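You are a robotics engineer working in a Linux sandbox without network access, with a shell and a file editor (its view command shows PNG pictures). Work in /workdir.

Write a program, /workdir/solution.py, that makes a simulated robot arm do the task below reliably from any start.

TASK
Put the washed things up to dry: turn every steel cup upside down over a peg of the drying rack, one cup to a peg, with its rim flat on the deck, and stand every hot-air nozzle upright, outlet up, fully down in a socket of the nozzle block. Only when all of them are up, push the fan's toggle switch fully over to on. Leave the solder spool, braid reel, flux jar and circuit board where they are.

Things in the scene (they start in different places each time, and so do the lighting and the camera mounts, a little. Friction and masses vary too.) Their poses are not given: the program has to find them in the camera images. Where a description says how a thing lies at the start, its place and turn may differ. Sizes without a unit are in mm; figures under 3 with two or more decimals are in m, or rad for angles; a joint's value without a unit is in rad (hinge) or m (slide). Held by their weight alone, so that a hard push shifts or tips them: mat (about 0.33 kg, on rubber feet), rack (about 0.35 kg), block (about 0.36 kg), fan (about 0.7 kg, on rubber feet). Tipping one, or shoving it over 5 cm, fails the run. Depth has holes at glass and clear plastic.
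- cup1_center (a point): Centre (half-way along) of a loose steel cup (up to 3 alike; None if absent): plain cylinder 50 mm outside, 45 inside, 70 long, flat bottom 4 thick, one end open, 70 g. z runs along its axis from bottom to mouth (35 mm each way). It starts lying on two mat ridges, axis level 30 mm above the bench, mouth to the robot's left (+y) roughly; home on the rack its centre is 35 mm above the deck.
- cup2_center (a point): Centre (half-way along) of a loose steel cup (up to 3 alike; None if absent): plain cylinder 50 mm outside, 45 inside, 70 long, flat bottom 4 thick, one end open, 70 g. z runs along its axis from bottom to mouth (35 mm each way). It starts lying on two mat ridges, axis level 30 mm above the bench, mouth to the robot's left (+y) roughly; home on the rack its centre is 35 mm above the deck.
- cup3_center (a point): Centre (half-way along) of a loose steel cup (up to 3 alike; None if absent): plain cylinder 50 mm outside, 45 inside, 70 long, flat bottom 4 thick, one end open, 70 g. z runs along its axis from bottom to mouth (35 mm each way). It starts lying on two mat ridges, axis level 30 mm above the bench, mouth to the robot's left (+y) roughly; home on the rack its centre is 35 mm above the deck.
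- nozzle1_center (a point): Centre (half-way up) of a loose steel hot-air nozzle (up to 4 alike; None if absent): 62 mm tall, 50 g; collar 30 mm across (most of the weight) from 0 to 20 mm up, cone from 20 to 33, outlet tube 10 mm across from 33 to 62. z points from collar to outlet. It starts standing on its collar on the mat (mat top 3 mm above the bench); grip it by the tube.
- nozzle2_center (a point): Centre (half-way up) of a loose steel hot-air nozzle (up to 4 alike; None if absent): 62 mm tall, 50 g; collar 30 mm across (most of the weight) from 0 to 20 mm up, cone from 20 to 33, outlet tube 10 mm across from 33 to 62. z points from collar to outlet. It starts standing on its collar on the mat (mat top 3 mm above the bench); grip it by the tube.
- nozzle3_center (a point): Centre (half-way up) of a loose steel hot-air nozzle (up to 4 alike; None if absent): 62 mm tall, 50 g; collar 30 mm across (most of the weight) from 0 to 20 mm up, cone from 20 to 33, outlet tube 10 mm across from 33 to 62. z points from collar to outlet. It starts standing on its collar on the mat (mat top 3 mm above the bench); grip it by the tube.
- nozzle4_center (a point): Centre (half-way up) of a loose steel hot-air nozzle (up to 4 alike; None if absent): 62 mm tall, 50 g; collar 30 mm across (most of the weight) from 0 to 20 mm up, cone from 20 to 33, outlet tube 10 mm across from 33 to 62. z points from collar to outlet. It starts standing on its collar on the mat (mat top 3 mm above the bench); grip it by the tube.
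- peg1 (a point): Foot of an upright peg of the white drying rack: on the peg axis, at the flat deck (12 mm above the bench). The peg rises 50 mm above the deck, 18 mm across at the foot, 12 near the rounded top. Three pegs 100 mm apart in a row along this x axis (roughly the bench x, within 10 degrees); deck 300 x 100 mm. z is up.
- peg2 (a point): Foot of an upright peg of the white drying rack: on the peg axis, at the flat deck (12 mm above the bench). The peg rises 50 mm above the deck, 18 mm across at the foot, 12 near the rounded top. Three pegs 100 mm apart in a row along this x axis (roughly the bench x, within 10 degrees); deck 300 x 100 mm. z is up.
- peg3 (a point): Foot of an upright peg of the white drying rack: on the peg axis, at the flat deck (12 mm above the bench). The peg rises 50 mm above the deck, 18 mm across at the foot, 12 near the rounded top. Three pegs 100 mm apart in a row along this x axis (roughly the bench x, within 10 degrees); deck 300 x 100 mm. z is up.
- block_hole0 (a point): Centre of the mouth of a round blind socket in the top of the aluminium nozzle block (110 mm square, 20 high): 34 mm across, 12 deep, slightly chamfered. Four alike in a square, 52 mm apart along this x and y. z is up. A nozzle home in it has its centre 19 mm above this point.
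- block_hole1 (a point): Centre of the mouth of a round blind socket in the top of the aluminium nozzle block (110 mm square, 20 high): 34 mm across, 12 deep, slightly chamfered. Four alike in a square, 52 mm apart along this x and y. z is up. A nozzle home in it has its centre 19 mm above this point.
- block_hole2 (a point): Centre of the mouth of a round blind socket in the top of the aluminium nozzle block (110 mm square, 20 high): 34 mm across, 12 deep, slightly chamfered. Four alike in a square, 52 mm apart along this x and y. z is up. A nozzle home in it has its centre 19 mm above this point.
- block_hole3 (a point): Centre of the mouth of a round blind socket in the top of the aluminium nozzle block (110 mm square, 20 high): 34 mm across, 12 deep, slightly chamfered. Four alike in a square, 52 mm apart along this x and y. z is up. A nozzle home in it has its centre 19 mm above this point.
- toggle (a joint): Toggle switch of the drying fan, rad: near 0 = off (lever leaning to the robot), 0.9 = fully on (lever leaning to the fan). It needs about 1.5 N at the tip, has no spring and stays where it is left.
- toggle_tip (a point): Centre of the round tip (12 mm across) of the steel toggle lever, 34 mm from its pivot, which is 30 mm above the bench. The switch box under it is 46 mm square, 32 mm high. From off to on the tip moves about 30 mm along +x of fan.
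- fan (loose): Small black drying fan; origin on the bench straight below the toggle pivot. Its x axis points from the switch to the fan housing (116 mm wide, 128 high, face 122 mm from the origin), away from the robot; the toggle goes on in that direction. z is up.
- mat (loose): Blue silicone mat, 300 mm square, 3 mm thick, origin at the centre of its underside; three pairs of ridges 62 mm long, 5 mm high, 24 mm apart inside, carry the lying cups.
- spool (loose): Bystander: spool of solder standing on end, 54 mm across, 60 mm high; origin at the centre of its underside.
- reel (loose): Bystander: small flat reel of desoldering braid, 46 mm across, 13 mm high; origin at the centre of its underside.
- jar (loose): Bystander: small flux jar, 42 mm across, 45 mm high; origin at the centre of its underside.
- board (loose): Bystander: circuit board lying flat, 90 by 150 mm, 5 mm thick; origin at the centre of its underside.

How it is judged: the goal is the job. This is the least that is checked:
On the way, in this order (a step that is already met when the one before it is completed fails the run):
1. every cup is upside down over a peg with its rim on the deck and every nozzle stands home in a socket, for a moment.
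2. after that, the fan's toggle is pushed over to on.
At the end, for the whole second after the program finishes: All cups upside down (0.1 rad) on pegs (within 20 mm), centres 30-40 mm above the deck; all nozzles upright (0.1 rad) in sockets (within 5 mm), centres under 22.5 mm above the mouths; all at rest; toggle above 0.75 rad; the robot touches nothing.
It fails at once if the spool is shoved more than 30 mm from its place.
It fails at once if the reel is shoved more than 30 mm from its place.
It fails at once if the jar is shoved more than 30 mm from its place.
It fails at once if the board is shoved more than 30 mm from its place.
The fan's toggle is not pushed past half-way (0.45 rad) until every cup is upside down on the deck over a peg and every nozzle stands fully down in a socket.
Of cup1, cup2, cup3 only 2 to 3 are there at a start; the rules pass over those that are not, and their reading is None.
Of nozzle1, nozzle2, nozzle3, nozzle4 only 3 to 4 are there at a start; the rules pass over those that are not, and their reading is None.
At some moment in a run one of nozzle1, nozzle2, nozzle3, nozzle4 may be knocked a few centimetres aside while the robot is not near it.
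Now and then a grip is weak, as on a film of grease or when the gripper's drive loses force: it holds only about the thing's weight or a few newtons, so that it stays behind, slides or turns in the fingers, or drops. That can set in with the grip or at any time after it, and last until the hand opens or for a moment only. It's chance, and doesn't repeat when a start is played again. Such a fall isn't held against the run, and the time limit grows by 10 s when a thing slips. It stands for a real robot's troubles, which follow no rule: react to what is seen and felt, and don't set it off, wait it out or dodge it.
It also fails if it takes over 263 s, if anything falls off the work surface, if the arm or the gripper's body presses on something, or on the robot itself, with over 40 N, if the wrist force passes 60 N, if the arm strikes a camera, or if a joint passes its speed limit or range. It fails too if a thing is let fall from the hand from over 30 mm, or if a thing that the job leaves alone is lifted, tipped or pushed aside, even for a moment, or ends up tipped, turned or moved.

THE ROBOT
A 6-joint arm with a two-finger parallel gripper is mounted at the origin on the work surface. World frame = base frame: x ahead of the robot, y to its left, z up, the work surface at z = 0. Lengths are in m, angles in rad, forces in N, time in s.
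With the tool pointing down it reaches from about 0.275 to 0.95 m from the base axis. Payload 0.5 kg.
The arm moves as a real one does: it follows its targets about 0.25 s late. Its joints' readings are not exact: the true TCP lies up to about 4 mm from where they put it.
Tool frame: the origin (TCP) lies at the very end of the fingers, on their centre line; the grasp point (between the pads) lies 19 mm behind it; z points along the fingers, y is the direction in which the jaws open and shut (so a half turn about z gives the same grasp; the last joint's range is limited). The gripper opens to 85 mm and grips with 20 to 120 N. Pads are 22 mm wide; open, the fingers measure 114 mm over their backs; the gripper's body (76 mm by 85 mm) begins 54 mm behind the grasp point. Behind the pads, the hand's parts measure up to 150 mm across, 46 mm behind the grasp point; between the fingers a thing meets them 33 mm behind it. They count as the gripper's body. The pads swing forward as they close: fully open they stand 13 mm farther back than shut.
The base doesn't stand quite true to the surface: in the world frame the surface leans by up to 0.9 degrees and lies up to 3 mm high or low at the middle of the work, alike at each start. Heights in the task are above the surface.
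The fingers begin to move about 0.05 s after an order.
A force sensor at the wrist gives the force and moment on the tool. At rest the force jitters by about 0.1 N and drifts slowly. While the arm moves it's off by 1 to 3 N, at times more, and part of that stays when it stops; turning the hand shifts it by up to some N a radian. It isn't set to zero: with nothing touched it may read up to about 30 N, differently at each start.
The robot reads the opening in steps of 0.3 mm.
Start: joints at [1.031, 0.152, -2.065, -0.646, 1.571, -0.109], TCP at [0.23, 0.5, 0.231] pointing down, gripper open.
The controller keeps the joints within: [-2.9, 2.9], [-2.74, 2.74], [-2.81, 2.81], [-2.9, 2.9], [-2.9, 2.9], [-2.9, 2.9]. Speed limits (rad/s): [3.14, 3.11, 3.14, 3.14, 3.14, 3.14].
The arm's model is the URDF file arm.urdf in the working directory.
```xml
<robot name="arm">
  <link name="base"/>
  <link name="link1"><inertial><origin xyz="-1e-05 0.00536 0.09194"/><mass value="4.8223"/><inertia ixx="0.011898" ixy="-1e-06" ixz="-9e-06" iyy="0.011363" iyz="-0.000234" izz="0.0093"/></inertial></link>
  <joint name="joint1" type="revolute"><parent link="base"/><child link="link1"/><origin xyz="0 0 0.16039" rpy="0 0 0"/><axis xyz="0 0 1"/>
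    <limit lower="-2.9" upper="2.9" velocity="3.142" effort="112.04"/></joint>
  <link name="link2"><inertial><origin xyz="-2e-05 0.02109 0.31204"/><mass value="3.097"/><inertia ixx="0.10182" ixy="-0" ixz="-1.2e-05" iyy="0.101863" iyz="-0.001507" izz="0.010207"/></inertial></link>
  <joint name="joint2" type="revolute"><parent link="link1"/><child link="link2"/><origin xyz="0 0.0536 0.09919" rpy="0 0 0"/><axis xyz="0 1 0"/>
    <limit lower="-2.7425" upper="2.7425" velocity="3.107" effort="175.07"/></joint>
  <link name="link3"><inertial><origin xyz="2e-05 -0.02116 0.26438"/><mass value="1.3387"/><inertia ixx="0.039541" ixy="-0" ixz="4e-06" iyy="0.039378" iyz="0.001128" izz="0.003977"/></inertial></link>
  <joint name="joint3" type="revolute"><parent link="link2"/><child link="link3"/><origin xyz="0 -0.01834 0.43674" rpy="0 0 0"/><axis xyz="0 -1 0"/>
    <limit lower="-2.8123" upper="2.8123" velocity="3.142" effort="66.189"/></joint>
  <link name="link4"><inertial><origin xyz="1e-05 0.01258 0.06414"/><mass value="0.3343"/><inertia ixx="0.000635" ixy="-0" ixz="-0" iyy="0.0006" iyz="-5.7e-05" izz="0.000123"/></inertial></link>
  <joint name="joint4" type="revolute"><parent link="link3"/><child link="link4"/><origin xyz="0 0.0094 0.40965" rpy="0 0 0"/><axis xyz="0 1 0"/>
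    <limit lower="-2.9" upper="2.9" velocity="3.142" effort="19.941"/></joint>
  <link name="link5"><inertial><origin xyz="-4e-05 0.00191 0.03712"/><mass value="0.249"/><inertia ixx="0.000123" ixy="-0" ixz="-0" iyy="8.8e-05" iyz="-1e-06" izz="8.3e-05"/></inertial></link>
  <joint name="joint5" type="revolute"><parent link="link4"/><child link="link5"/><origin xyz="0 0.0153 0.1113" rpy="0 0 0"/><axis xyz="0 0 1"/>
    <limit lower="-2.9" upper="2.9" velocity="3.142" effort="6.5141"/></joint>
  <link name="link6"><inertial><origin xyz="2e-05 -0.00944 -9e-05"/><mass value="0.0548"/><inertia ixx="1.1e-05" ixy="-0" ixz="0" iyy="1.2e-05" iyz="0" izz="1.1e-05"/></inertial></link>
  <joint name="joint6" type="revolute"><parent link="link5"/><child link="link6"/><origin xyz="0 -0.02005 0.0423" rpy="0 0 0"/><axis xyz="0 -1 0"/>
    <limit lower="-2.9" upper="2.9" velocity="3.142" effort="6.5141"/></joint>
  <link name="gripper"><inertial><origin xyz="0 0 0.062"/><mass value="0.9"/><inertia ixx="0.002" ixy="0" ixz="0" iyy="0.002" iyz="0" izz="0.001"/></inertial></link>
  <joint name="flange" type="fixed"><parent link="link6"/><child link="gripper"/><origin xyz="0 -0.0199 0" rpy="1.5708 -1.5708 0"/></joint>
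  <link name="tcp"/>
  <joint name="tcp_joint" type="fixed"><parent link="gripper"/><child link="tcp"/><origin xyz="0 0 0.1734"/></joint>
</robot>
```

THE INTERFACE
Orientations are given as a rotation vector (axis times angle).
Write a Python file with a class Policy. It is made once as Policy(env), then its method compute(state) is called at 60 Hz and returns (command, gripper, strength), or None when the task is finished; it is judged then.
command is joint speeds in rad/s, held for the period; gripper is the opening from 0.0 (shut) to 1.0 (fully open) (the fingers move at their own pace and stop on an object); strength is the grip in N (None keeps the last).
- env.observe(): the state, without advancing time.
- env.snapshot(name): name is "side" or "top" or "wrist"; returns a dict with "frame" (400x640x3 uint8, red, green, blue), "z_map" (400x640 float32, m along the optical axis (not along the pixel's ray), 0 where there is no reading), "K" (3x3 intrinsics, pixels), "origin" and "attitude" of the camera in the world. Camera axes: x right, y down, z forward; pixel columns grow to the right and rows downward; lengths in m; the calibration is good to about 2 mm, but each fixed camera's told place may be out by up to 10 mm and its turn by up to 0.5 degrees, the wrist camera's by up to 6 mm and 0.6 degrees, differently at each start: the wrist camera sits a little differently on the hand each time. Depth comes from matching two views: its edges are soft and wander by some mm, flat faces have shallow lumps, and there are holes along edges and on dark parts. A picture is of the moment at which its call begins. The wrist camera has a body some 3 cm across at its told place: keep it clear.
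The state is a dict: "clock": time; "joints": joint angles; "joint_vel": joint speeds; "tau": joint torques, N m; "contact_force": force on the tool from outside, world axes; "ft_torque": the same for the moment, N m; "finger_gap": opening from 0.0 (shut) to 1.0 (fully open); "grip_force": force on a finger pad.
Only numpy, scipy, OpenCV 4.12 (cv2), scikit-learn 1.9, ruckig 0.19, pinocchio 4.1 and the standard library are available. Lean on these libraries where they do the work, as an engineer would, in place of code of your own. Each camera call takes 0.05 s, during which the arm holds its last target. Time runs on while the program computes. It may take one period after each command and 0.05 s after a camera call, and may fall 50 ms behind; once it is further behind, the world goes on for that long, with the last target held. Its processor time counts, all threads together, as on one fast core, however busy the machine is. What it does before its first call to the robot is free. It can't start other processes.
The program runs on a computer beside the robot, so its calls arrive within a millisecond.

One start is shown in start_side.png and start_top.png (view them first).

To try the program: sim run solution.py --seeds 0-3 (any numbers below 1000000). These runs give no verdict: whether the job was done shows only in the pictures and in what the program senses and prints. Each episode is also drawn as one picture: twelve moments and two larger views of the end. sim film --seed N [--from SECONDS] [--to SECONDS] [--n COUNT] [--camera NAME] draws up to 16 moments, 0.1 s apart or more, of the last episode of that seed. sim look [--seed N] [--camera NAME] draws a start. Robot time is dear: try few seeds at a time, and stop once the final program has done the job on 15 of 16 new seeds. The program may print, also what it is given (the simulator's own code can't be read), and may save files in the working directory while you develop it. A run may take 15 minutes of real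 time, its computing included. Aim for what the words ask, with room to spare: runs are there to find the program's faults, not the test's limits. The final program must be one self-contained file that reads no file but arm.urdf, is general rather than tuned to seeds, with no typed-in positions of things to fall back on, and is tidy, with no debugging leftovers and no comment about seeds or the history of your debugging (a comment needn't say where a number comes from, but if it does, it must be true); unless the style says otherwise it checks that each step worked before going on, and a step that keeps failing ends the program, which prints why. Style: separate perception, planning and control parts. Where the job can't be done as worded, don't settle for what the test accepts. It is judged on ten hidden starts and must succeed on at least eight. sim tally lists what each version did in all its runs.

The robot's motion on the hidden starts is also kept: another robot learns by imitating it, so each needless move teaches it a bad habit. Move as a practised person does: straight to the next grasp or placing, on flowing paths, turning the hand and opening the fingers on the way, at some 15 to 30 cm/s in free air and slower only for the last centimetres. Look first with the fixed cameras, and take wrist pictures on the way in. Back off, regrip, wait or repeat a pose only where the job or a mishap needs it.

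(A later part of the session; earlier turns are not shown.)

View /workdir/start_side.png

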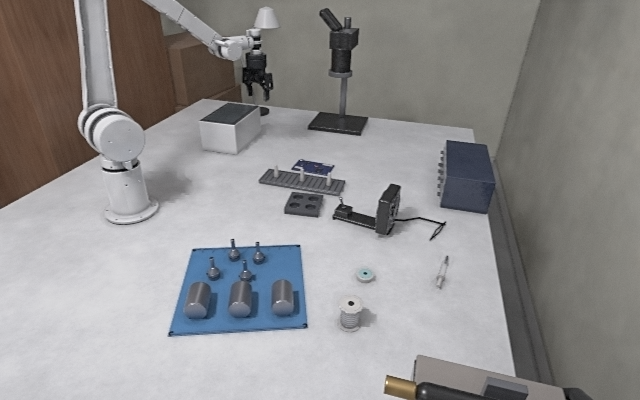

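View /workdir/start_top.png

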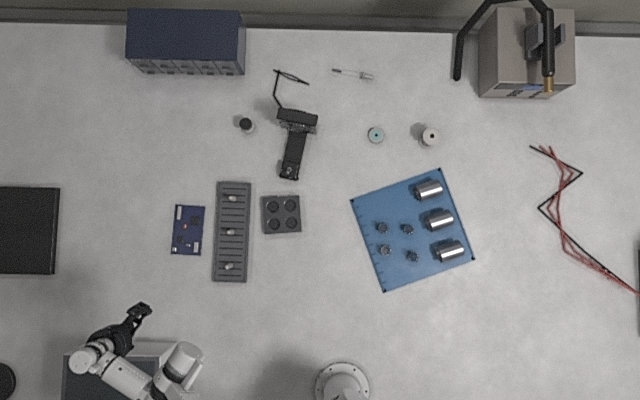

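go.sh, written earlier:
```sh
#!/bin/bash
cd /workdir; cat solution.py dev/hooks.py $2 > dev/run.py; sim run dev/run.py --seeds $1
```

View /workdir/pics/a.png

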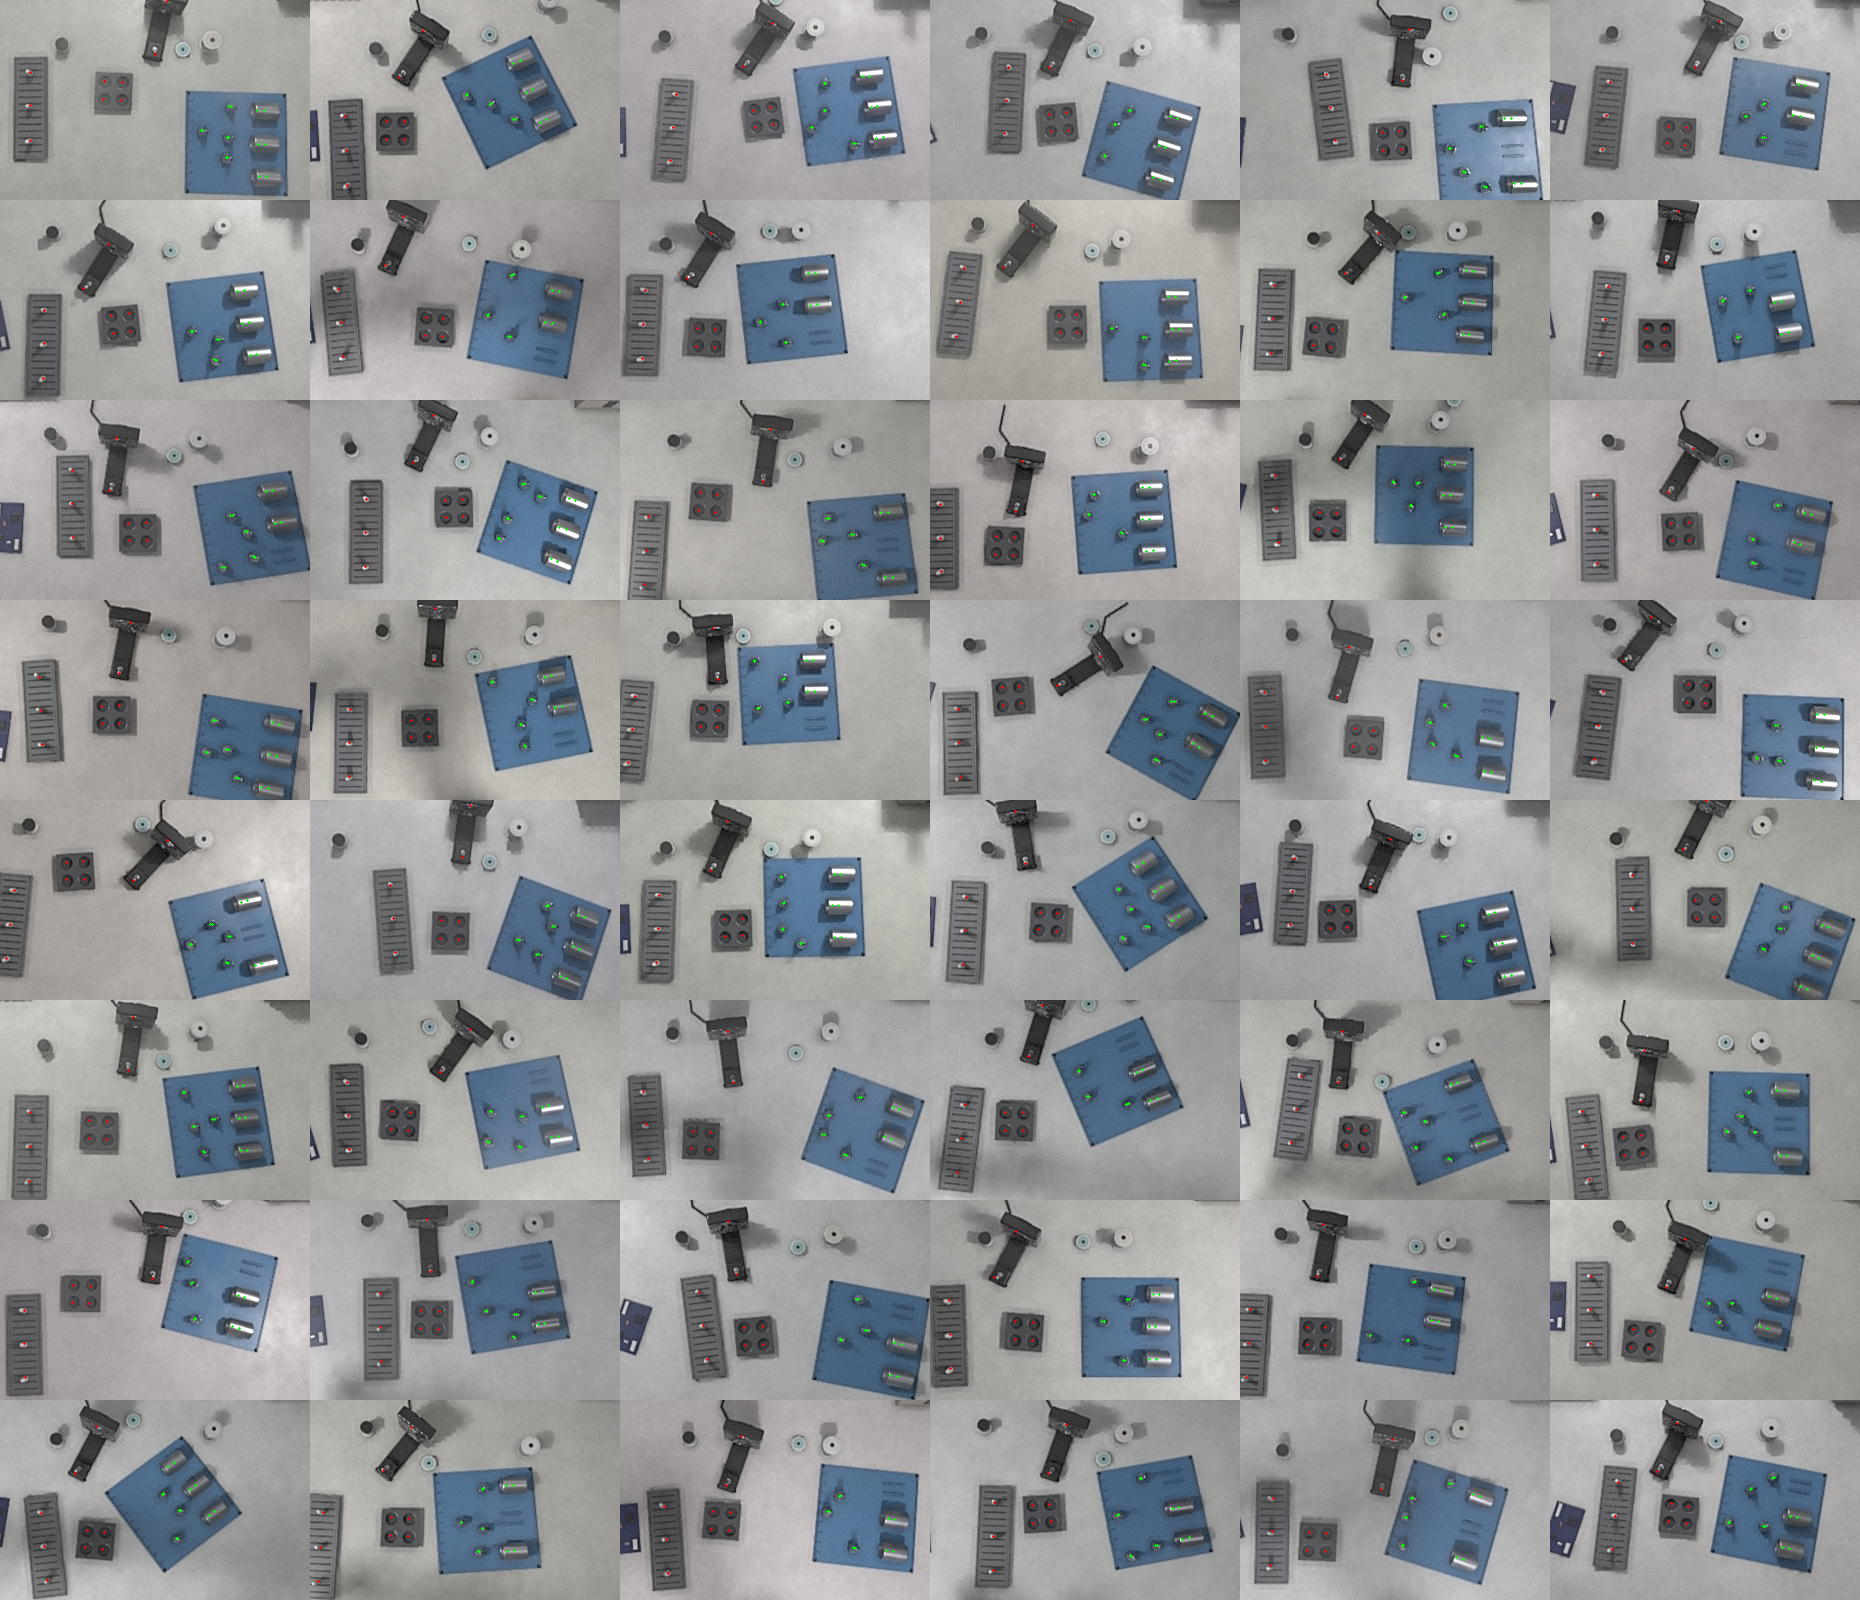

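```bash
cd /workdir && wc -l solution.py && sed -n 1,620p solution.py
```

```bash
cd /workdir && sed -n 620,1180p solution.py
```

```bash
cd /workdir && sed -n 1180,1800p solution.py
```

```bash
cd /workdir && cat dev/go.sh dev/hooks.py dev/drop.py dev/rep.py dev/ed.py; sim tally
```

```text
1811 solution.py
"""Put the washed cups and nozzles up to dry, then switch the fan on.

Perception  finds things coarsely from above, and fits their shapes to wrist depth pictures.
Planning    chooses grips and placings, and lays rounded routes over a height map.
Control     follows a route, takes corrections on the way, and runs the job step by step.

Units are m, rad, N and s. Two frames are used: the world (the robot's base), and the map,
which is the bench as the top camera sees it, z being the height above the bench.
"""
from collections import deque
from dataclasses import dataclass
from enum import IntEnum
from functools import cached_property, lru_cache

import cv2
import numpy as np
import pinocchio as pin
import ruckig
from scipy import ndimage
from scipy.interpolate import CubicSpline
from scipy.optimize import least_squares
from scipy.spatial.transform import Rotation

cv2.setNumThreads(1)

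DT = 1 / 60
EX, EY, EZ = np.eye(3)

# The hand, in the tool frame.
MAX_GAP = 0.085
PAD_HALF_WIDTH = 0.011
PAD_LENGTH = 0.0375

# The fixtures.
DECK_HEIGHT, PEG_HEIGHT = 0.012, 0.050
PEGS = np.array([[x, 0.0, DECK_HEIGHT] for x in (-0.1, 0.0, 0.1)])
BLOCK_HEIGHT, SOCKET_RADIUS, SOCKET_DEPTH = 0.020, 0.017, 0.012
SOCKETS = np.array([[x, y, BLOCK_HEIGHT] for x in (-0.026, 0.026) for y in (-0.026, 0.026)])
MAT_HEIGHT = 0.003
SWITCH_HEIGHT, FAN_PLATE_HEIGHT = 0.032, 0.012
PIVOT_HEIGHT, LEVER_LENGTH, BALL_RADIUS, TOGGLE_ON = 0.030, 0.034, 0.006, 0.9

MOVED = 0.016   # a thing seen this far from where it was has moved; less may be the cameras' error


class Mishap(Exception):
    """A step went wrong in a way that another try may mend."""


class GiveUp(Exception):
    """The job cannot go on."""


# ======================================================================================
# Geometry
# ======================================================================================

def norm(v):
    return np.sqrt(np.einsum("...i,...i", v, v))


def unit(v):
    return v / norm(v)


def yawed(angle):
    return pin.exp3(angle * EZ)


def angle_between(a, b):
    return float(np.arccos(np.clip(a @ b, -1.0, 1.0)))


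def turn_onto(a, b):
    """The smallest rotation that takes the unit vector a to b."""
    return pin.Quaternion.FromTwoVectors(a, b).matrix()


def placed(pose, points):
    return points @ pose.rotation.T + pose.translation


def local(pose, points):
    return (points - pose.translation) @ pose.rotation


def shifted(pose, step):
    return pin.SE3(pose.rotation, pose.translation + step)


def axis_pose(centre, axis):
    """Pose of a round thing from its centre and its z axis."""
    return pin.SE3(turn_onto(EZ, unit(axis)), np.array(centre, dtype=float))


def axis_of(pose):
    return pose.rotation[:, 2].copy()


def pad_setback(gap):
    """How far behind the TCP the swinging fingers end at this opening."""
    link = 0.057
    return link - np.sqrt(link ** 2 - (gap / 2 - 0.006) ** 2)


def toggle_tip(angle):
    """Centre of the lever's ball in the fan's frame."""
    lean = angle - TOGGLE_ON / 2
    return PIVOT_HEIGHT * EZ + LEVER_LENGTH * np.array([np.sin(lean), 0.0, np.cos(lean)])


def box_distance(points, centre, half):
    """Signed distance to a box, in two or three dimensions."""
    beyond = np.ascontiguousarray((np.abs(points - centre) - half).T)
    return np.sqrt(np.square(np.maximum(beyond, 0)).sum(axis=0)) + np.minimum(beyond.max(axis=0), 0)


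def outline_distance(points, outline):
    """Distance to the surface that a line of (radius, z) corners sweeps about the z axis."""
    start, edge = outline[:-1], outline[1:] - outline[:-1]
    r = np.hypot(points[:, 0], points[:, 1]) - start[:, :1]
    z = points[:, 2] - start[:, 1:]
    along = np.clip((r * edge[:, :1] + z * edge[:, 1:]) / norm(edge)[:, None] ** 2, 0.0, 1.0)
    return np.sqrt(((r - along * edge[:, :1]) ** 2 + (z - along * edge[:, 1:]) ** 2).min(axis=0))


@dataclass(frozen=True, eq=False)
class Kind:
    """A sort of washed thing. Its z axis is the one that points down when it is home."""
    name: str
    outline: np.ndarray   # of the outside
    hollow: np.ndarray    # outline that follows the inside too
    radius: float
    half_length: float
    grip_at: float        # place of the grip on the thing's axis
    grip_depth: float     # how far behind the TCP that place is held
    grip_width: float
    open_gap: float
    tight_gap: float      # opening where there is little room
    strength: float
    gate: float           # height over the grip that the hand does not pass before it has seen the thing
    home_height: float    # of its centre, above the peg's foot or the socket's mouth
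    entry: float          # length of the straight way into its home
    creep: float          # length of the slow end of that way
    play: float           # how far off centre it may be at home

    def distance(self, points):
        return outline_distance(points, self.outline)

    def wall_distance(self, points):
        return outline_distance(points, self.hollow)

    @cached_property
    def skin(self):
        """Points spread over the surface."""
        rings = np.vstack([np.linspace(a, b, 2 + int(norm(b - a) / 0.008))
                           for a, b in zip(self.outline[:-1], self.outline[1:])])
        turns = np.linspace(0, 2 * np.pi, 20, endpoint=False)
        return np.vstack([np.c_[r * np.cos(turns), r * np.sin(turns), np.full(20, z)]
                          for r, z in rings])

    def reach_below(self, axis):
        """How far the thing extends below its centre."""
        level = np.hypot(axis[0], axis[1])
        return float(np.max(self.outline[:, 0] * level - self.outline[:, 1] * axis[2]))


CUP_OUTSIDE = 1e-3 * np.array([[0, -35], [25, -35], [25, 35], [0, 35]])
CUP_WALL = 1e-3 * np.array([[0, -35], [25, -35], [25, 35], [22.5, 35], [22.5, -31], [0, -31]])
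NOZZLE_OUTSIDE = 1e-3 * np.array([[0, -31], [5, -31], [5, -2], [15, 11], [15, 31], [0, 31]])
CUP = Kind("cup", CUP_OUTSIDE, CUP_WALL, radius=0.025, half_length=0.035,
           grip_at=-0.015, grip_depth=0.019, grip_width=0.050, open_gap=0.075, tight_gap=0.062, strength=40.0,
           gate=0.010, home_height=0.035, entry=0.055, creep=0.005, play=0.014)
NOZZLE = Kind("nozzle", NOZZLE_OUTSIDE, NOZZLE_OUTSIDE, radius=0.015, half_length=0.031,
              grip_at=-0.019, grip_depth=0.012, grip_width=0.010, open_gap=0.032, tight_gap=0.020, strength=25.0,
              gate=0.026, home_height=0.019, entry=0.035, creep=0.013, play=0.005)
PEG_OUTLINE = 1e-3 * np.array([[0, 50], [4.2, 48.2], [6, 44], [9, 0]])


def rack_distance(points):
    deck = box_distance(points, [0, 0, DECK_HEIGHT / 2], [0.15, 0.05, DECK_HEIGHT / 2])
    nearest = PEGS[np.abs(points[:, :1] - PEGS[:, 0]).argmin(axis=1)]
    peg = outline_distance(points - nearest, PEG_OUTLINE)
    return np.minimum(np.minimum(np.abs(deck), peg), np.abs(points[:, 2]))


def block_distance(points):
    body = box_distance(points, [0, 0, 0], [0.055, 0.055, BLOCK_HEIGHT])
    off_axis = norm(np.abs(points[:, :2]) - np.abs(SOCKETS[0, :2]))
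    socket = box_distance(np.c_[off_axis, points[:, 2]], [0, BLOCK_HEIGHT],
                          [SOCKET_RADIUS, SOCKET_DEPTH])
    return np.minimum(np.maximum(body, -socket), points[:, 2])


def rack_height(x, y):
    return DECK_HEIGHT * ((np.abs(x) < 0.15) & (np.abs(y) < 0.05)) + PEG_HEIGHT * (
        np.hypot(np.abs(np.abs(x) - 0.05) - 0.05, y) < 0.007) * (np.abs(x) < 0.11)


def block_height(x, y):
    in_socket = np.hypot(np.abs(x) - 0.026, np.abs(y) - 0.026) < SOCKET_RADIUS
    return BLOCK_HEIGHT * (np.maximum(np.abs(x), np.abs(y)) < 0.055) - SOCKET_DEPTH * in_socket


def fan_height(x, y):
    plate = FAN_PLATE_HEIGHT * ((x > -0.028) & (x < 0.122) & (np.abs(y) < 0.028))
    box = SWITCH_HEIGHT * (np.maximum(np.abs(x), np.abs(y)) < 0.023)
    housing = 0.128 * ((x > 0.122) & (x < 0.155) & (np.abs(y) < 0.058))
    return np.maximum(np.maximum(plate, box), housing)


# ======================================================================================
# Perception
# ======================================================================================

def camera_pose(shot):
    return pin.SE3(Rotation.from_rotvec(shot["attitude"]).as_matrix(), np.array(shot["origin"]))


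def pixel_rays(shot):
    K = shot["K"]
    rows, cols = np.indices(shot["z_map"].shape)
    return np.float32((cols - K[0, 2]) / K[0, 0]), np.float32((rows - K[1, 2]) / K[1, 1])


def back_project(depth, rays, pose):
    return cv2.transform(cv2.merge([rays[0] * depth, rays[1] * depth, depth]), pose.homogeneous[:3])


def without_specks(depth):
    return np.where(depth > 0, depth, cv2.medianBlur(depth, 3))


def disc(radius):
    return cv2.getStructuringElement(cv2.MORPH_ELLIPSE, (2 * radius + 1, 2 * radius + 1))


def grown(mask, radius):
    return cv2.dilate(mask.astype(np.uint8), disc(radius)) > 0


def thinned(points, count):
    return points[np.linspace(0, len(points) - 1, min(count, len(points))).astype(int)]


def commonest(values, width=0.002):
    """The value about which most of the values crowd."""
    values = np.sort(values)
    ends = np.searchsorted(values, values + width)
    first = np.argmax(ends - np.arange(len(values)))
    return float(np.median(values[first:ends[first]]))


def fit_shape(points, distance, guess, axes=(), count=500):
    """Move a shape, and turn it about the given axes, until it lies on the points.

    Returns its pose and the share of the points that lie on it.
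    """
    if len(points) < 40:
        return guess, 0.0
    points = thinned(points, count).astype(float)
    axes = np.reshape(axes, (-1, 3))

    def pose_at(x):
        return pin.SE3(pin.exp3(30 * x[3:] @ axes) @ guess.rotation, guess.translation + x[:3])

    x = np.zeros(3 + len(axes))
    for spread in (0.004, 0.001):
        fit = least_squares(lambda x: distance(local(pose_at(x), points)), x, loss="cauchy",
                            f_scale=spread, x_scale=0.005, ftol=2e-3, gtol=None, max_nfev=12)
        x = fit.x
    return pose_at(x), float(np.mean(np.abs(fit.fun) < 0.0015))


def lumps_of(points):
    """The groups into which points fall when seen from above."""
    if len(points) < 60:
        return []
    cells = ((points[:, :2] - points[:, :2].min(axis=0)) / 0.002).astype(int)
    taken = np.zeros(cells.max(axis=0) + 1, np.uint8)
    taken[tuple(cells.T)] = 1
    count, labels = cv2.connectedComponents(cv2.dilate(taken, disc(1)))
    lumps = [points[labels[tuple(cells.T)] == label] for label in range(1, count)]
    return [lump for lump in lumps if len(lump) >= 60]


class Grid:
    """The cells of a height map of the bench within the arm's reach."""
    CELL = 0.004
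    CORNER = np.array([0.1, -0.8])
    SHAPE = (250, 400)

    @classmethod
    def cells(cls, points):
        index = np.rint((points[..., :2] - cls.CORNER) / cls.CELL).astype(int)
        return (np.clip(index[..., 0], 0, cls.SHAPE[0] - 1),
                np.clip(index[..., 1], 0, cls.SHAPE[1] - 1))

    @classmethod
    def heights(cls, points):
        heights = np.zeros(cls.SHAPE, np.float32)
        np.maximum.at(heights, cls.cells(points), points[:, 2].astype(np.float32))
        heights[[0, -1]] = heights[:, [0, -1]] = 0
        return heights


@dataclass(eq=False)
class Fixture:
    pose: pin.SE3             # in the map
    measured: pin.SE3 = None  # in the world, by the wrist camera


@dataclass(eq=False)
class Berth:
    """A peg or a socket."""
    kind: Kind
    fixture: Fixture
    point: np.ndarray         # centre of a thing that is home in it, in the fixture's frame


class Fix(IntEnum):
    """How much is known of where an item is."""
    LOST = 0
    SIGHTED = 1               # its place, but not which way it lies
    KNOWN = 2


@dataclass(eq=False)
class Item:
    """A cup or a nozzle."""
    kind: Kind
    pose: pin.SE3             # in the map
    fix: Fix = Fix.SIGHTED
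    home: Berth = None
    blocked: bool = False     # no grip on it was clear when last tried
    failures: int = 0


class TopCamera:
    """Coarse finding of everything on the bench, in the map frame."""
    ARM_ABOVE = 0.17          # nothing on the working part of the bench is as high as this

    def __init__(self, shot):
        self.rays = pixel_rays(shot)
        self.plane = np.zeros(3)
        cloud, seen = self._cloud(shot)
        self.plane = self._bench_plane(cloud[seen])
        cloud, seen = self._cloud(shot)
        seen &= ~grown(cloud[..., 2] * seen > self.ARM_ABOVE, 4)
        heights = cv2.morphologyEx(Grid.heights(cloud[seen]), cv2.MORPH_CLOSE, disc(1))
        self.rack = self._match(heights, rack_height, (-0.165, 0.165, 0.062), 12, 4, "rack")
        self.block = self._match(heights, block_height, (-0.07, 0.07, 0.07), 40, 10, "block")
        self.fan = self._match(heights, fan_height, (-0.045, 0.15, 0.05), 56, 8, "fan")
        mat, along_ridges = self._mat(shot["frame"], cloud, seen)
        self.mat_centre = cloud[mat & seen].mean(axis=0)
        low = seen & ~grown(seen & (cloud[..., 2] > 0.09), 5)
        self.items = self._split(cloud, mat & low, np.full(seen.shape, MAT_HEIGHT))
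        for item in self.items:
            x, y, _ = item.pose.translation
            item.fix = Fix.KNOWN
            if item.kind is CUP:
                item.pose = axis_pose([x, y, 0.030], along_ridges)
            else:
                item.pose = axis_pose([x, y, MAT_HEIGHT + NOZZLE.half_length], -EZ)
        self.ground = self._ground(cloud, seen)
        self.wide_ground = cv2.dilate(self.ground, disc(3))
        self.floor = np.clip(cv2.morphologyEx(cv2.morphologyEx(self.ground, cv2.MORPH_CLOSE, disc(5)),
                                              cv2.MORPH_OPEN, disc(5)), 0.002, BLOCK_HEIGHT)

    def _cloud(self, shot):
        depth = without_specks(shot["z_map"])
        cloud = back_project(depth, self.rays, camera_pose(shot))
        cloud[..., 2] -= cloud[..., :2] @ self.plane[:2].astype(np.float32) + float(self.plane[2])
        return cloud, (depth > 0) & (cloud[..., 2] > -0.03)

    @staticmethod
    def _bench_plane(points):
        points = thinned(points[(norm(points[:, :2]) < 0.9) & (points[:, 0] > 0.15)], 8000)
        design = np.c_[points[:, :2], np.ones(len(points))]
        off = points[:, 2] - commonest(points[:, 2], 0.01)
        for limit in (0.015, 0.006, 0.003, 0.003):
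            on = np.abs(off) < limit
            plane = np.linalg.lstsq(design[on], points[on, 2], rcond=None)[0]
            off = points[:, 2] - design @ plane
        return plane

    @staticmethod
    def _match(heights, model, extent, span, step, name):
        """Pose at which a fixture's heights best match the map's."""
        back, front, side = extent

        def best_match(image, cell, yaws):
            half = int(np.hypot(max(-back, front), side) / cell)
            x, y = (np.indices((2 * half + 1,) * 2) - half) * cell
            image, matches = np.pad(image, half), []
            for yaw in yaws:
                u, v = np.cos(yaw) * x + np.sin(yaw) * y, np.cos(yaw) * y - np.sin(yaw) * x
                window = np.float32((u > back) & (u < front) & (np.abs(v) < side))
                template = np.float32(np.minimum(model(u, v), 0.05)) * window
                cost = cv2.matchTemplate(image, template, cv2.TM_SQDIFF, mask=window)
                least, _, where, _ = cv2.minMaxLoc(cost / np.sum(template ** 2))
                matches.append((least, yaw, where[::-1]))
            return min(matches)

        heights = np.minimum(heights, 0.05)
        _, yaw, where = best_match(cv2.blur(heights, (3, 3))[::3, ::3], 3 * Grid.CELL,
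                                   np.radians(np.arange(-span, span + 1, step)))
        first = np.maximum(3 * np.array(where) - 48, 0)
        cost, yaw, where = best_match(heights[first[0]:first[0] + 97, first[1]:first[1] + 97], Grid.CELL,
                                      yaw + np.radians(step) * np.linspace(-2 / 3, 2 / 3, 5))
        if cost > 0.45:
            raise GiveUp(f"the top camera does not find the {name}")
        return pin.SE3(yawed(yaw), np.r_[Grid.CORNER + (first + where) * Grid.CELL, 0.0])

    @staticmethod
    def _mat(frame, cloud, seen):
        """The pixels of the blue mat with what is on it, and its side that runs nearest to +y."""
        red, green, blue = cv2.split(cv2.blur(frame, (3, 3)).astype(np.float32))
        tinted = (blue > 1.25 * red + 4) & (green > 1.12 * red) & seen & (cloud[..., 2] < 0.012)
        count, labels, stats, _ = cv2.connectedComponentsWithStats(tinted.astype(np.uint8))
        if count < 2 or stats[1:, cv2.CC_STAT_AREA].max() < 2500:
            raise GiveUp("the top camera does not find the mat")
        largest = labels == 1 + stats[1:, cv2.CC_STAT_AREA].argmax()
        corners = cv2.boxPoints(cv2.minAreaRect(cv2.findNonZero(largest.astype(np.uint8))))
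        mask = cv2.fillConvexPoly(np.zeros(seen.shape, np.uint8), np.rint(corners).astype(int), 1)
        outline = cv2.boxPoints(cv2.minAreaRect(np.ascontiguousarray(cloud[largest][:, :2])))
        side = max(outline - np.roll(outline, 1, axis=0), key=lambda side: side[1] / norm(side))
        return mask > 0, unit(np.r_[side, 0.0])

    @staticmethod
    def _split(cloud, where, floor):
        """Cups and nozzles among the chosen pixels; a lying one may be given end for end."""
        rise = np.where(where, cloud[..., 2] - floor, 0).astype(np.float32)
        items = []
        tall = cv2.morphologyEx(np.uint8(rise > 0.034), cv2.MORPH_CLOSE, disc(1))
        cv2.drawContours(tall, cv2.findContours(tall, cv2.RETR_EXTERNAL, cv2.CHAIN_APPROX_SIMPLE)[0],
                         -1, 1, cv2.FILLED)
        bulk = cv2.morphologyEx(tall, cv2.MORPH_OPEN, disc(5))
        count, labels = cv2.connectedComponents(bulk)
        for label in range(1, count):
            blob = (labels == label) & where
            points, base = cloud[blob].astype(float), float(np.median(floor[blob]))
            top = np.percentile(points[:, 2], 85)
            centre = points[points[:, 2] > top - 0.020].mean(axis=0)
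            spread, directions = np.linalg.eigh(np.cov(points[:, :2].T))
            if top - base > 0.061 and spread[1] < 1.7 * spread[0]:
                pose = axis_pose([*centre[:2], base + CUP.half_length], -EZ)
            else:
                pose = axis_pose([*centre[:2], base + CUP.radius], np.r_[directions[:, 1], 0.0])
            items.append(Item(CUP, pose))
        rise[grown(bulk, 2)] = 0
        beside_cup = grown(bulk, 5)
        smooth = cv2.GaussianBlur(rise, (0, 0), 1.2)
        peaks = (smooth == cv2.dilate(smooth, disc(7))) & (smooth > 0.019) & ~beside_cup
        for row, col in np.argwhere(peaks):
            patch = np.s_[max(row - 14, 0):row + 15, max(col - 14, 0):col + 15]
            points, above = cloud[patch].astype(float), rise[patch]
            reach = norm(points[..., :2] - cloud[row, col, :2])
            base = float(floor[row, col])
            if above[reach < 0.012].max() > 0.037:
                centre = points[(reach < 0.018) & (above > 0.016)].mean(axis=0)
                pose = axis_pose([*centre[:2], base + NOZZLE.half_length], -EZ)
            else:
                points = points[(reach < 0.045) & (above > 0.010)]
                if len(points) < 15:
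                    continue
                along = np.linalg.eigh(np.cov(points[:, :2].T))[1][:, 1]
                pose = axis_pose([*points.mean(axis=0)[:2], base + NOZZLE.radius], np.r_[along, 0])
            items.append(Item(NOZZLE, pose))
        return items

    def _ground(self, cloud, seen):
        """Height map of all that stays where it is."""
        heights = cv2.morphologyEx(Grid.heights(cloud[seen]), cv2.MORPH_CLOSE, disc(1))
        heights[cv2.medianBlur(heights, 3) < 0.009] = 0
        places = np.moveaxis(np.indices(Grid.SHAPE), 0, -1) * Grid.CELL + Grid.CORNER
        places = np.concatenate([places, np.zeros((*Grid.SHAPE, 1))], axis=-1)
        for item in self.items:
            room = np.hypot(item.kind.radius, item.kind.half_length * (item.kind is CUP)) + 0.016
            heights[norm(places[..., :2] - item.pose.translation[:2]) < room] = 0
        for pose, model, half in ((self.rack, rack_height, (0.16, 0.06)),
                                  (self.block, block_height, (0.065, 0.065))):
            x, y, _ = np.moveaxis(local(pose, places), -1, 0)
            on = (np.abs(x) < half[0]) & (np.abs(y) < half[1])
            heights[on] = model(x[on], y[on])
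        return heights

    def survey(self, shot, hand):
        """The cups and nozzles in view, and a test of whether a place is in clear view.

        hand: points of the hand, in the map.
        """
        cloud, seen = self._cloud(shot)
        cells = Grid.cells(cloud)
        ground = self.wide_ground[cells]
        pose, K = camera_pose(shot), shot["K"]

        def pixels(points):
            ray = local(pose, points + np.outer(points[:, :2] @ self.plane[:2] + self.plane[2], EZ))
            col, row = np.rint(ray[:, :2] / ray[:, 2:] * K[0, 0] + K[:2, 2]).astype(int).T
            return np.clip(row, 0, seen.shape[0] - 1), np.clip(col, 0, seen.shape[1] - 1)

        hidden = seen & (cloud[..., 2] > 0.11) & (ground < 0.08)
        hidden[pixels(hand)] = True
        hidden = grown(hidden, 6)
        doubtful = grown(hidden, 11)
        x, y, _ = cv2.split(cloud)
        in_reach = (x > 0.17) & (np.abs(y) < 0.75) & (np.hypot(x, y) < 0.95)
        new = seen & in_reach & ~hidden & (cloud[..., 2] > ground + 0.009) & (ground < 0.075)
        new &= ~grown(ground > 0.075, 6)

        def in_view(place):
            return not doubtful[pixels(place[None])][0]

        found = self._split(cloud, new, self.floor[cells])
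        return [item for item in found if in_view(item.pose.translation)], in_view


class WristCamera:
    """Turns wrist pictures into points in the world. Its mount is trued on the open pads."""

    def __init__(self, shot, tcp):
        self.K, self.rays = shot["K"], pixel_rays(shot)
        self.mount = self.told_mount = tcp.inverse() * camera_pose(shot)
        cloud, sound = self._cloud(shot)
        self.mount = shifted(self.mount, -self._pad_error(cloud[sound & (shot["z_map"] < 0.16)]))

    @staticmethod
    def _pad_error(points):
        """How far the pads' sides, inner edges and rear ends are seen from where they are."""
        x, y, z = points.astype(float).T
        rear = -pad_setback(MAX_GAP) - PAD_LENGTH
        midway = (np.abs(np.abs(y) - 0.046) < 0.012) & (np.abs(z - rear - 0.017) < 0.008)
        if min(np.sum(midway & (y > 0)), np.sum(midway & (y < 0))) < 100:
            raise GiveUp("the wrist camera does not find the finger pads")
        side = commonest(x[midway], 0.001)
        on_side = midway & (np.abs(x - side) < 0.001)
        middle = (np.percentile(y[on_side & (y > 0)], 5) + np.percentile(y[on_side & (y < 0)], 95)) / 2
        ledge = ((np.abs(np.abs(y - middle) - MAX_GAP / 2 - 0.003) < 0.002)
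                 & (np.abs(x - side + 0.003) < 0.002) & (np.abs(z - rear) < 0.009))
        along = commonest(z[ledge], 0.001) - rear if ledge.sum() > 20 else 0.0
        return np.array([side - PAD_HALF_WIDTH, middle, along])

    def _cloud(self, shot):
        """The picture's points in the tool frame, and which of them are not on a soft edge."""
        depth = without_specks(shot["z_map"])
        slope = cv2.magnitude(cv2.Sobel(depth, cv2.CV_32F, 1, 0), cv2.Sobel(depth, cv2.CV_32F, 0, 1))
        sound = slope * float(self.K[0, 0] / 8 / 3.6) < shot["z_map"]
        return back_project(depth, self.rays, self.mount), sound

    def view(self, shot, tcp, gap):
        cloud, sound = self._cloud(shot)
        tips, inner, outer = 0.002 - pad_setback(gap), gap / 2 - 0.0015, gap / 2 + 0.017
        hand = cv2.inRange(cloud, (-0.04, -0.09, -0.12), (0.04, 0.09, -0.054))
        for low, high in ((inner, outer), (-outer, -inner)):
            hand |= cv2.inRange(cloud, (-0.014, low, -0.06), (0.014, high, tips))
        for low, high in ((inner, 0.09), (-0.09, -inner)):
            hand |= cv2.inRange(cloud, (-0.024, low, -0.06), (0.024, high, tips - 0.036))
        keep = np.uint8(sound) & ~cv2.dilate(hand, disc(2))
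        return WristView(cv2.transform(cloud, tcp.homogeneous[:3]), keep, tcp, (tcp * self.mount).translation)

    def sees(self, points, tcp, gap):
        """Whether all the points are in the picture and not behind the hand."""
        ray = local(tcp * self.mount, points)
        if ray[:, 2].min() < 0.05 or ray[:, 2].max() > 0.45:
            return False
        col, row = (ray[:, :2] / ray[:, 2:] * self.K[0, 0] + self.K[:2, 2]).T
        eye, target = self.mount.translation, local(tcp, points)
        at_tips = eye + (target - eye) * ((-pad_setback(gap) - eye[2]) / (target[:, 2:] - eye[2]))
        past_hand = (at_tips[:, 0] > PAD_HALF_WIDTH) | (np.abs(at_tips[:, 1]) < gap / 2 - 0.002)
        return bool(np.all(past_hand & (col > 25) & (col < 615) & (row > 15) & (row < 335)))


class WristView:
    """One wrist picture, without the hand. All poses are in the world unless said otherwise."""

    def __init__(self, cloud, keep, tcp, eye):
        self.cloud, self.keep, self.tcp, self.eye = cloud, keep, tcp, eye

    def around(self, centre, reach, count=20000):
        """Points within a square about a place."""
        x, y = map(float, centre[:2])
        inside = cv2.inRange(self.cloud, (x - reach, y - reach, -1), (x + reach, y + reach, 1))
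        chosen = np.flatnonzero((inside & self.keep).view(bool))
        return self.cloud.reshape(-1, 3)[thinned(chosen, count)].astype(float)

    def bench_height(self):
        return commonest(self.around(self.tcp.translation, 0.3, 4000)[:, 2], 0.004)

    def around_fixture(self, guess, reach, covered, cover):
        """covered: places at which a thing stands on the fixture or hangs over it."""
        points = self.around(guess.translation, reach, 14000)
        for place in covered:
            points = points[norm(points[:, :2] - place[:2]) > cover]
        return points

    def rack(self, guess, covered=()):
        points = self.around_fixture(guess, 0.175, covered, CUP.radius + 0.008)
        x, y, z = local(guess, points).T
        deck = (np.abs(x) < 0.14) & (np.abs(y) < 0.035) & (z < 0.03)
        if deck.sum() < 300:
            return None
        guess = shifted(guess, (commonest(z[deck], 0.003) - DECK_HEIGHT) * EZ)
        x, y, z = local(guess, points).T
        near = (np.abs(x) < 0.175) & (np.abs(y) < 0.068)
        off_peg = np.hypot(np.abs(x[:, None] - PEGS[:, 0]).min(axis=1), y)
        pegs = near & (z > 0.022) & (z < 0.066) & (off_peg < 0.025)
        if pegs.sum() < 40:
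            return guess if covered else None
        axes = np.eye(3) if np.ptp(x[pegs]) > 0.06 else []
        pegs = thinned(points[pegs], 300)
        deck = thinned(points[near & (z < 0.016)], 400)
        pose, share = fit_shape(np.vstack([pegs, deck]), rack_distance, guess, axes, count=700)
        return pose if share > 0.7 and np.mean(rack_distance(local(pose, pegs)) < 0.002) > 0.6 else None

    def block(self, guess, covered=()):
        points = self.around_fixture(guess, 0.09, covered, NOZZLE.radius + 0.005)
        x, y, z = local(guess, points).T
        top = (np.maximum(np.abs(x), np.abs(y)) < 0.045) & (np.abs(z - BLOCK_HEIGHT) < 0.0105)
        if top.sum() < 300:
```

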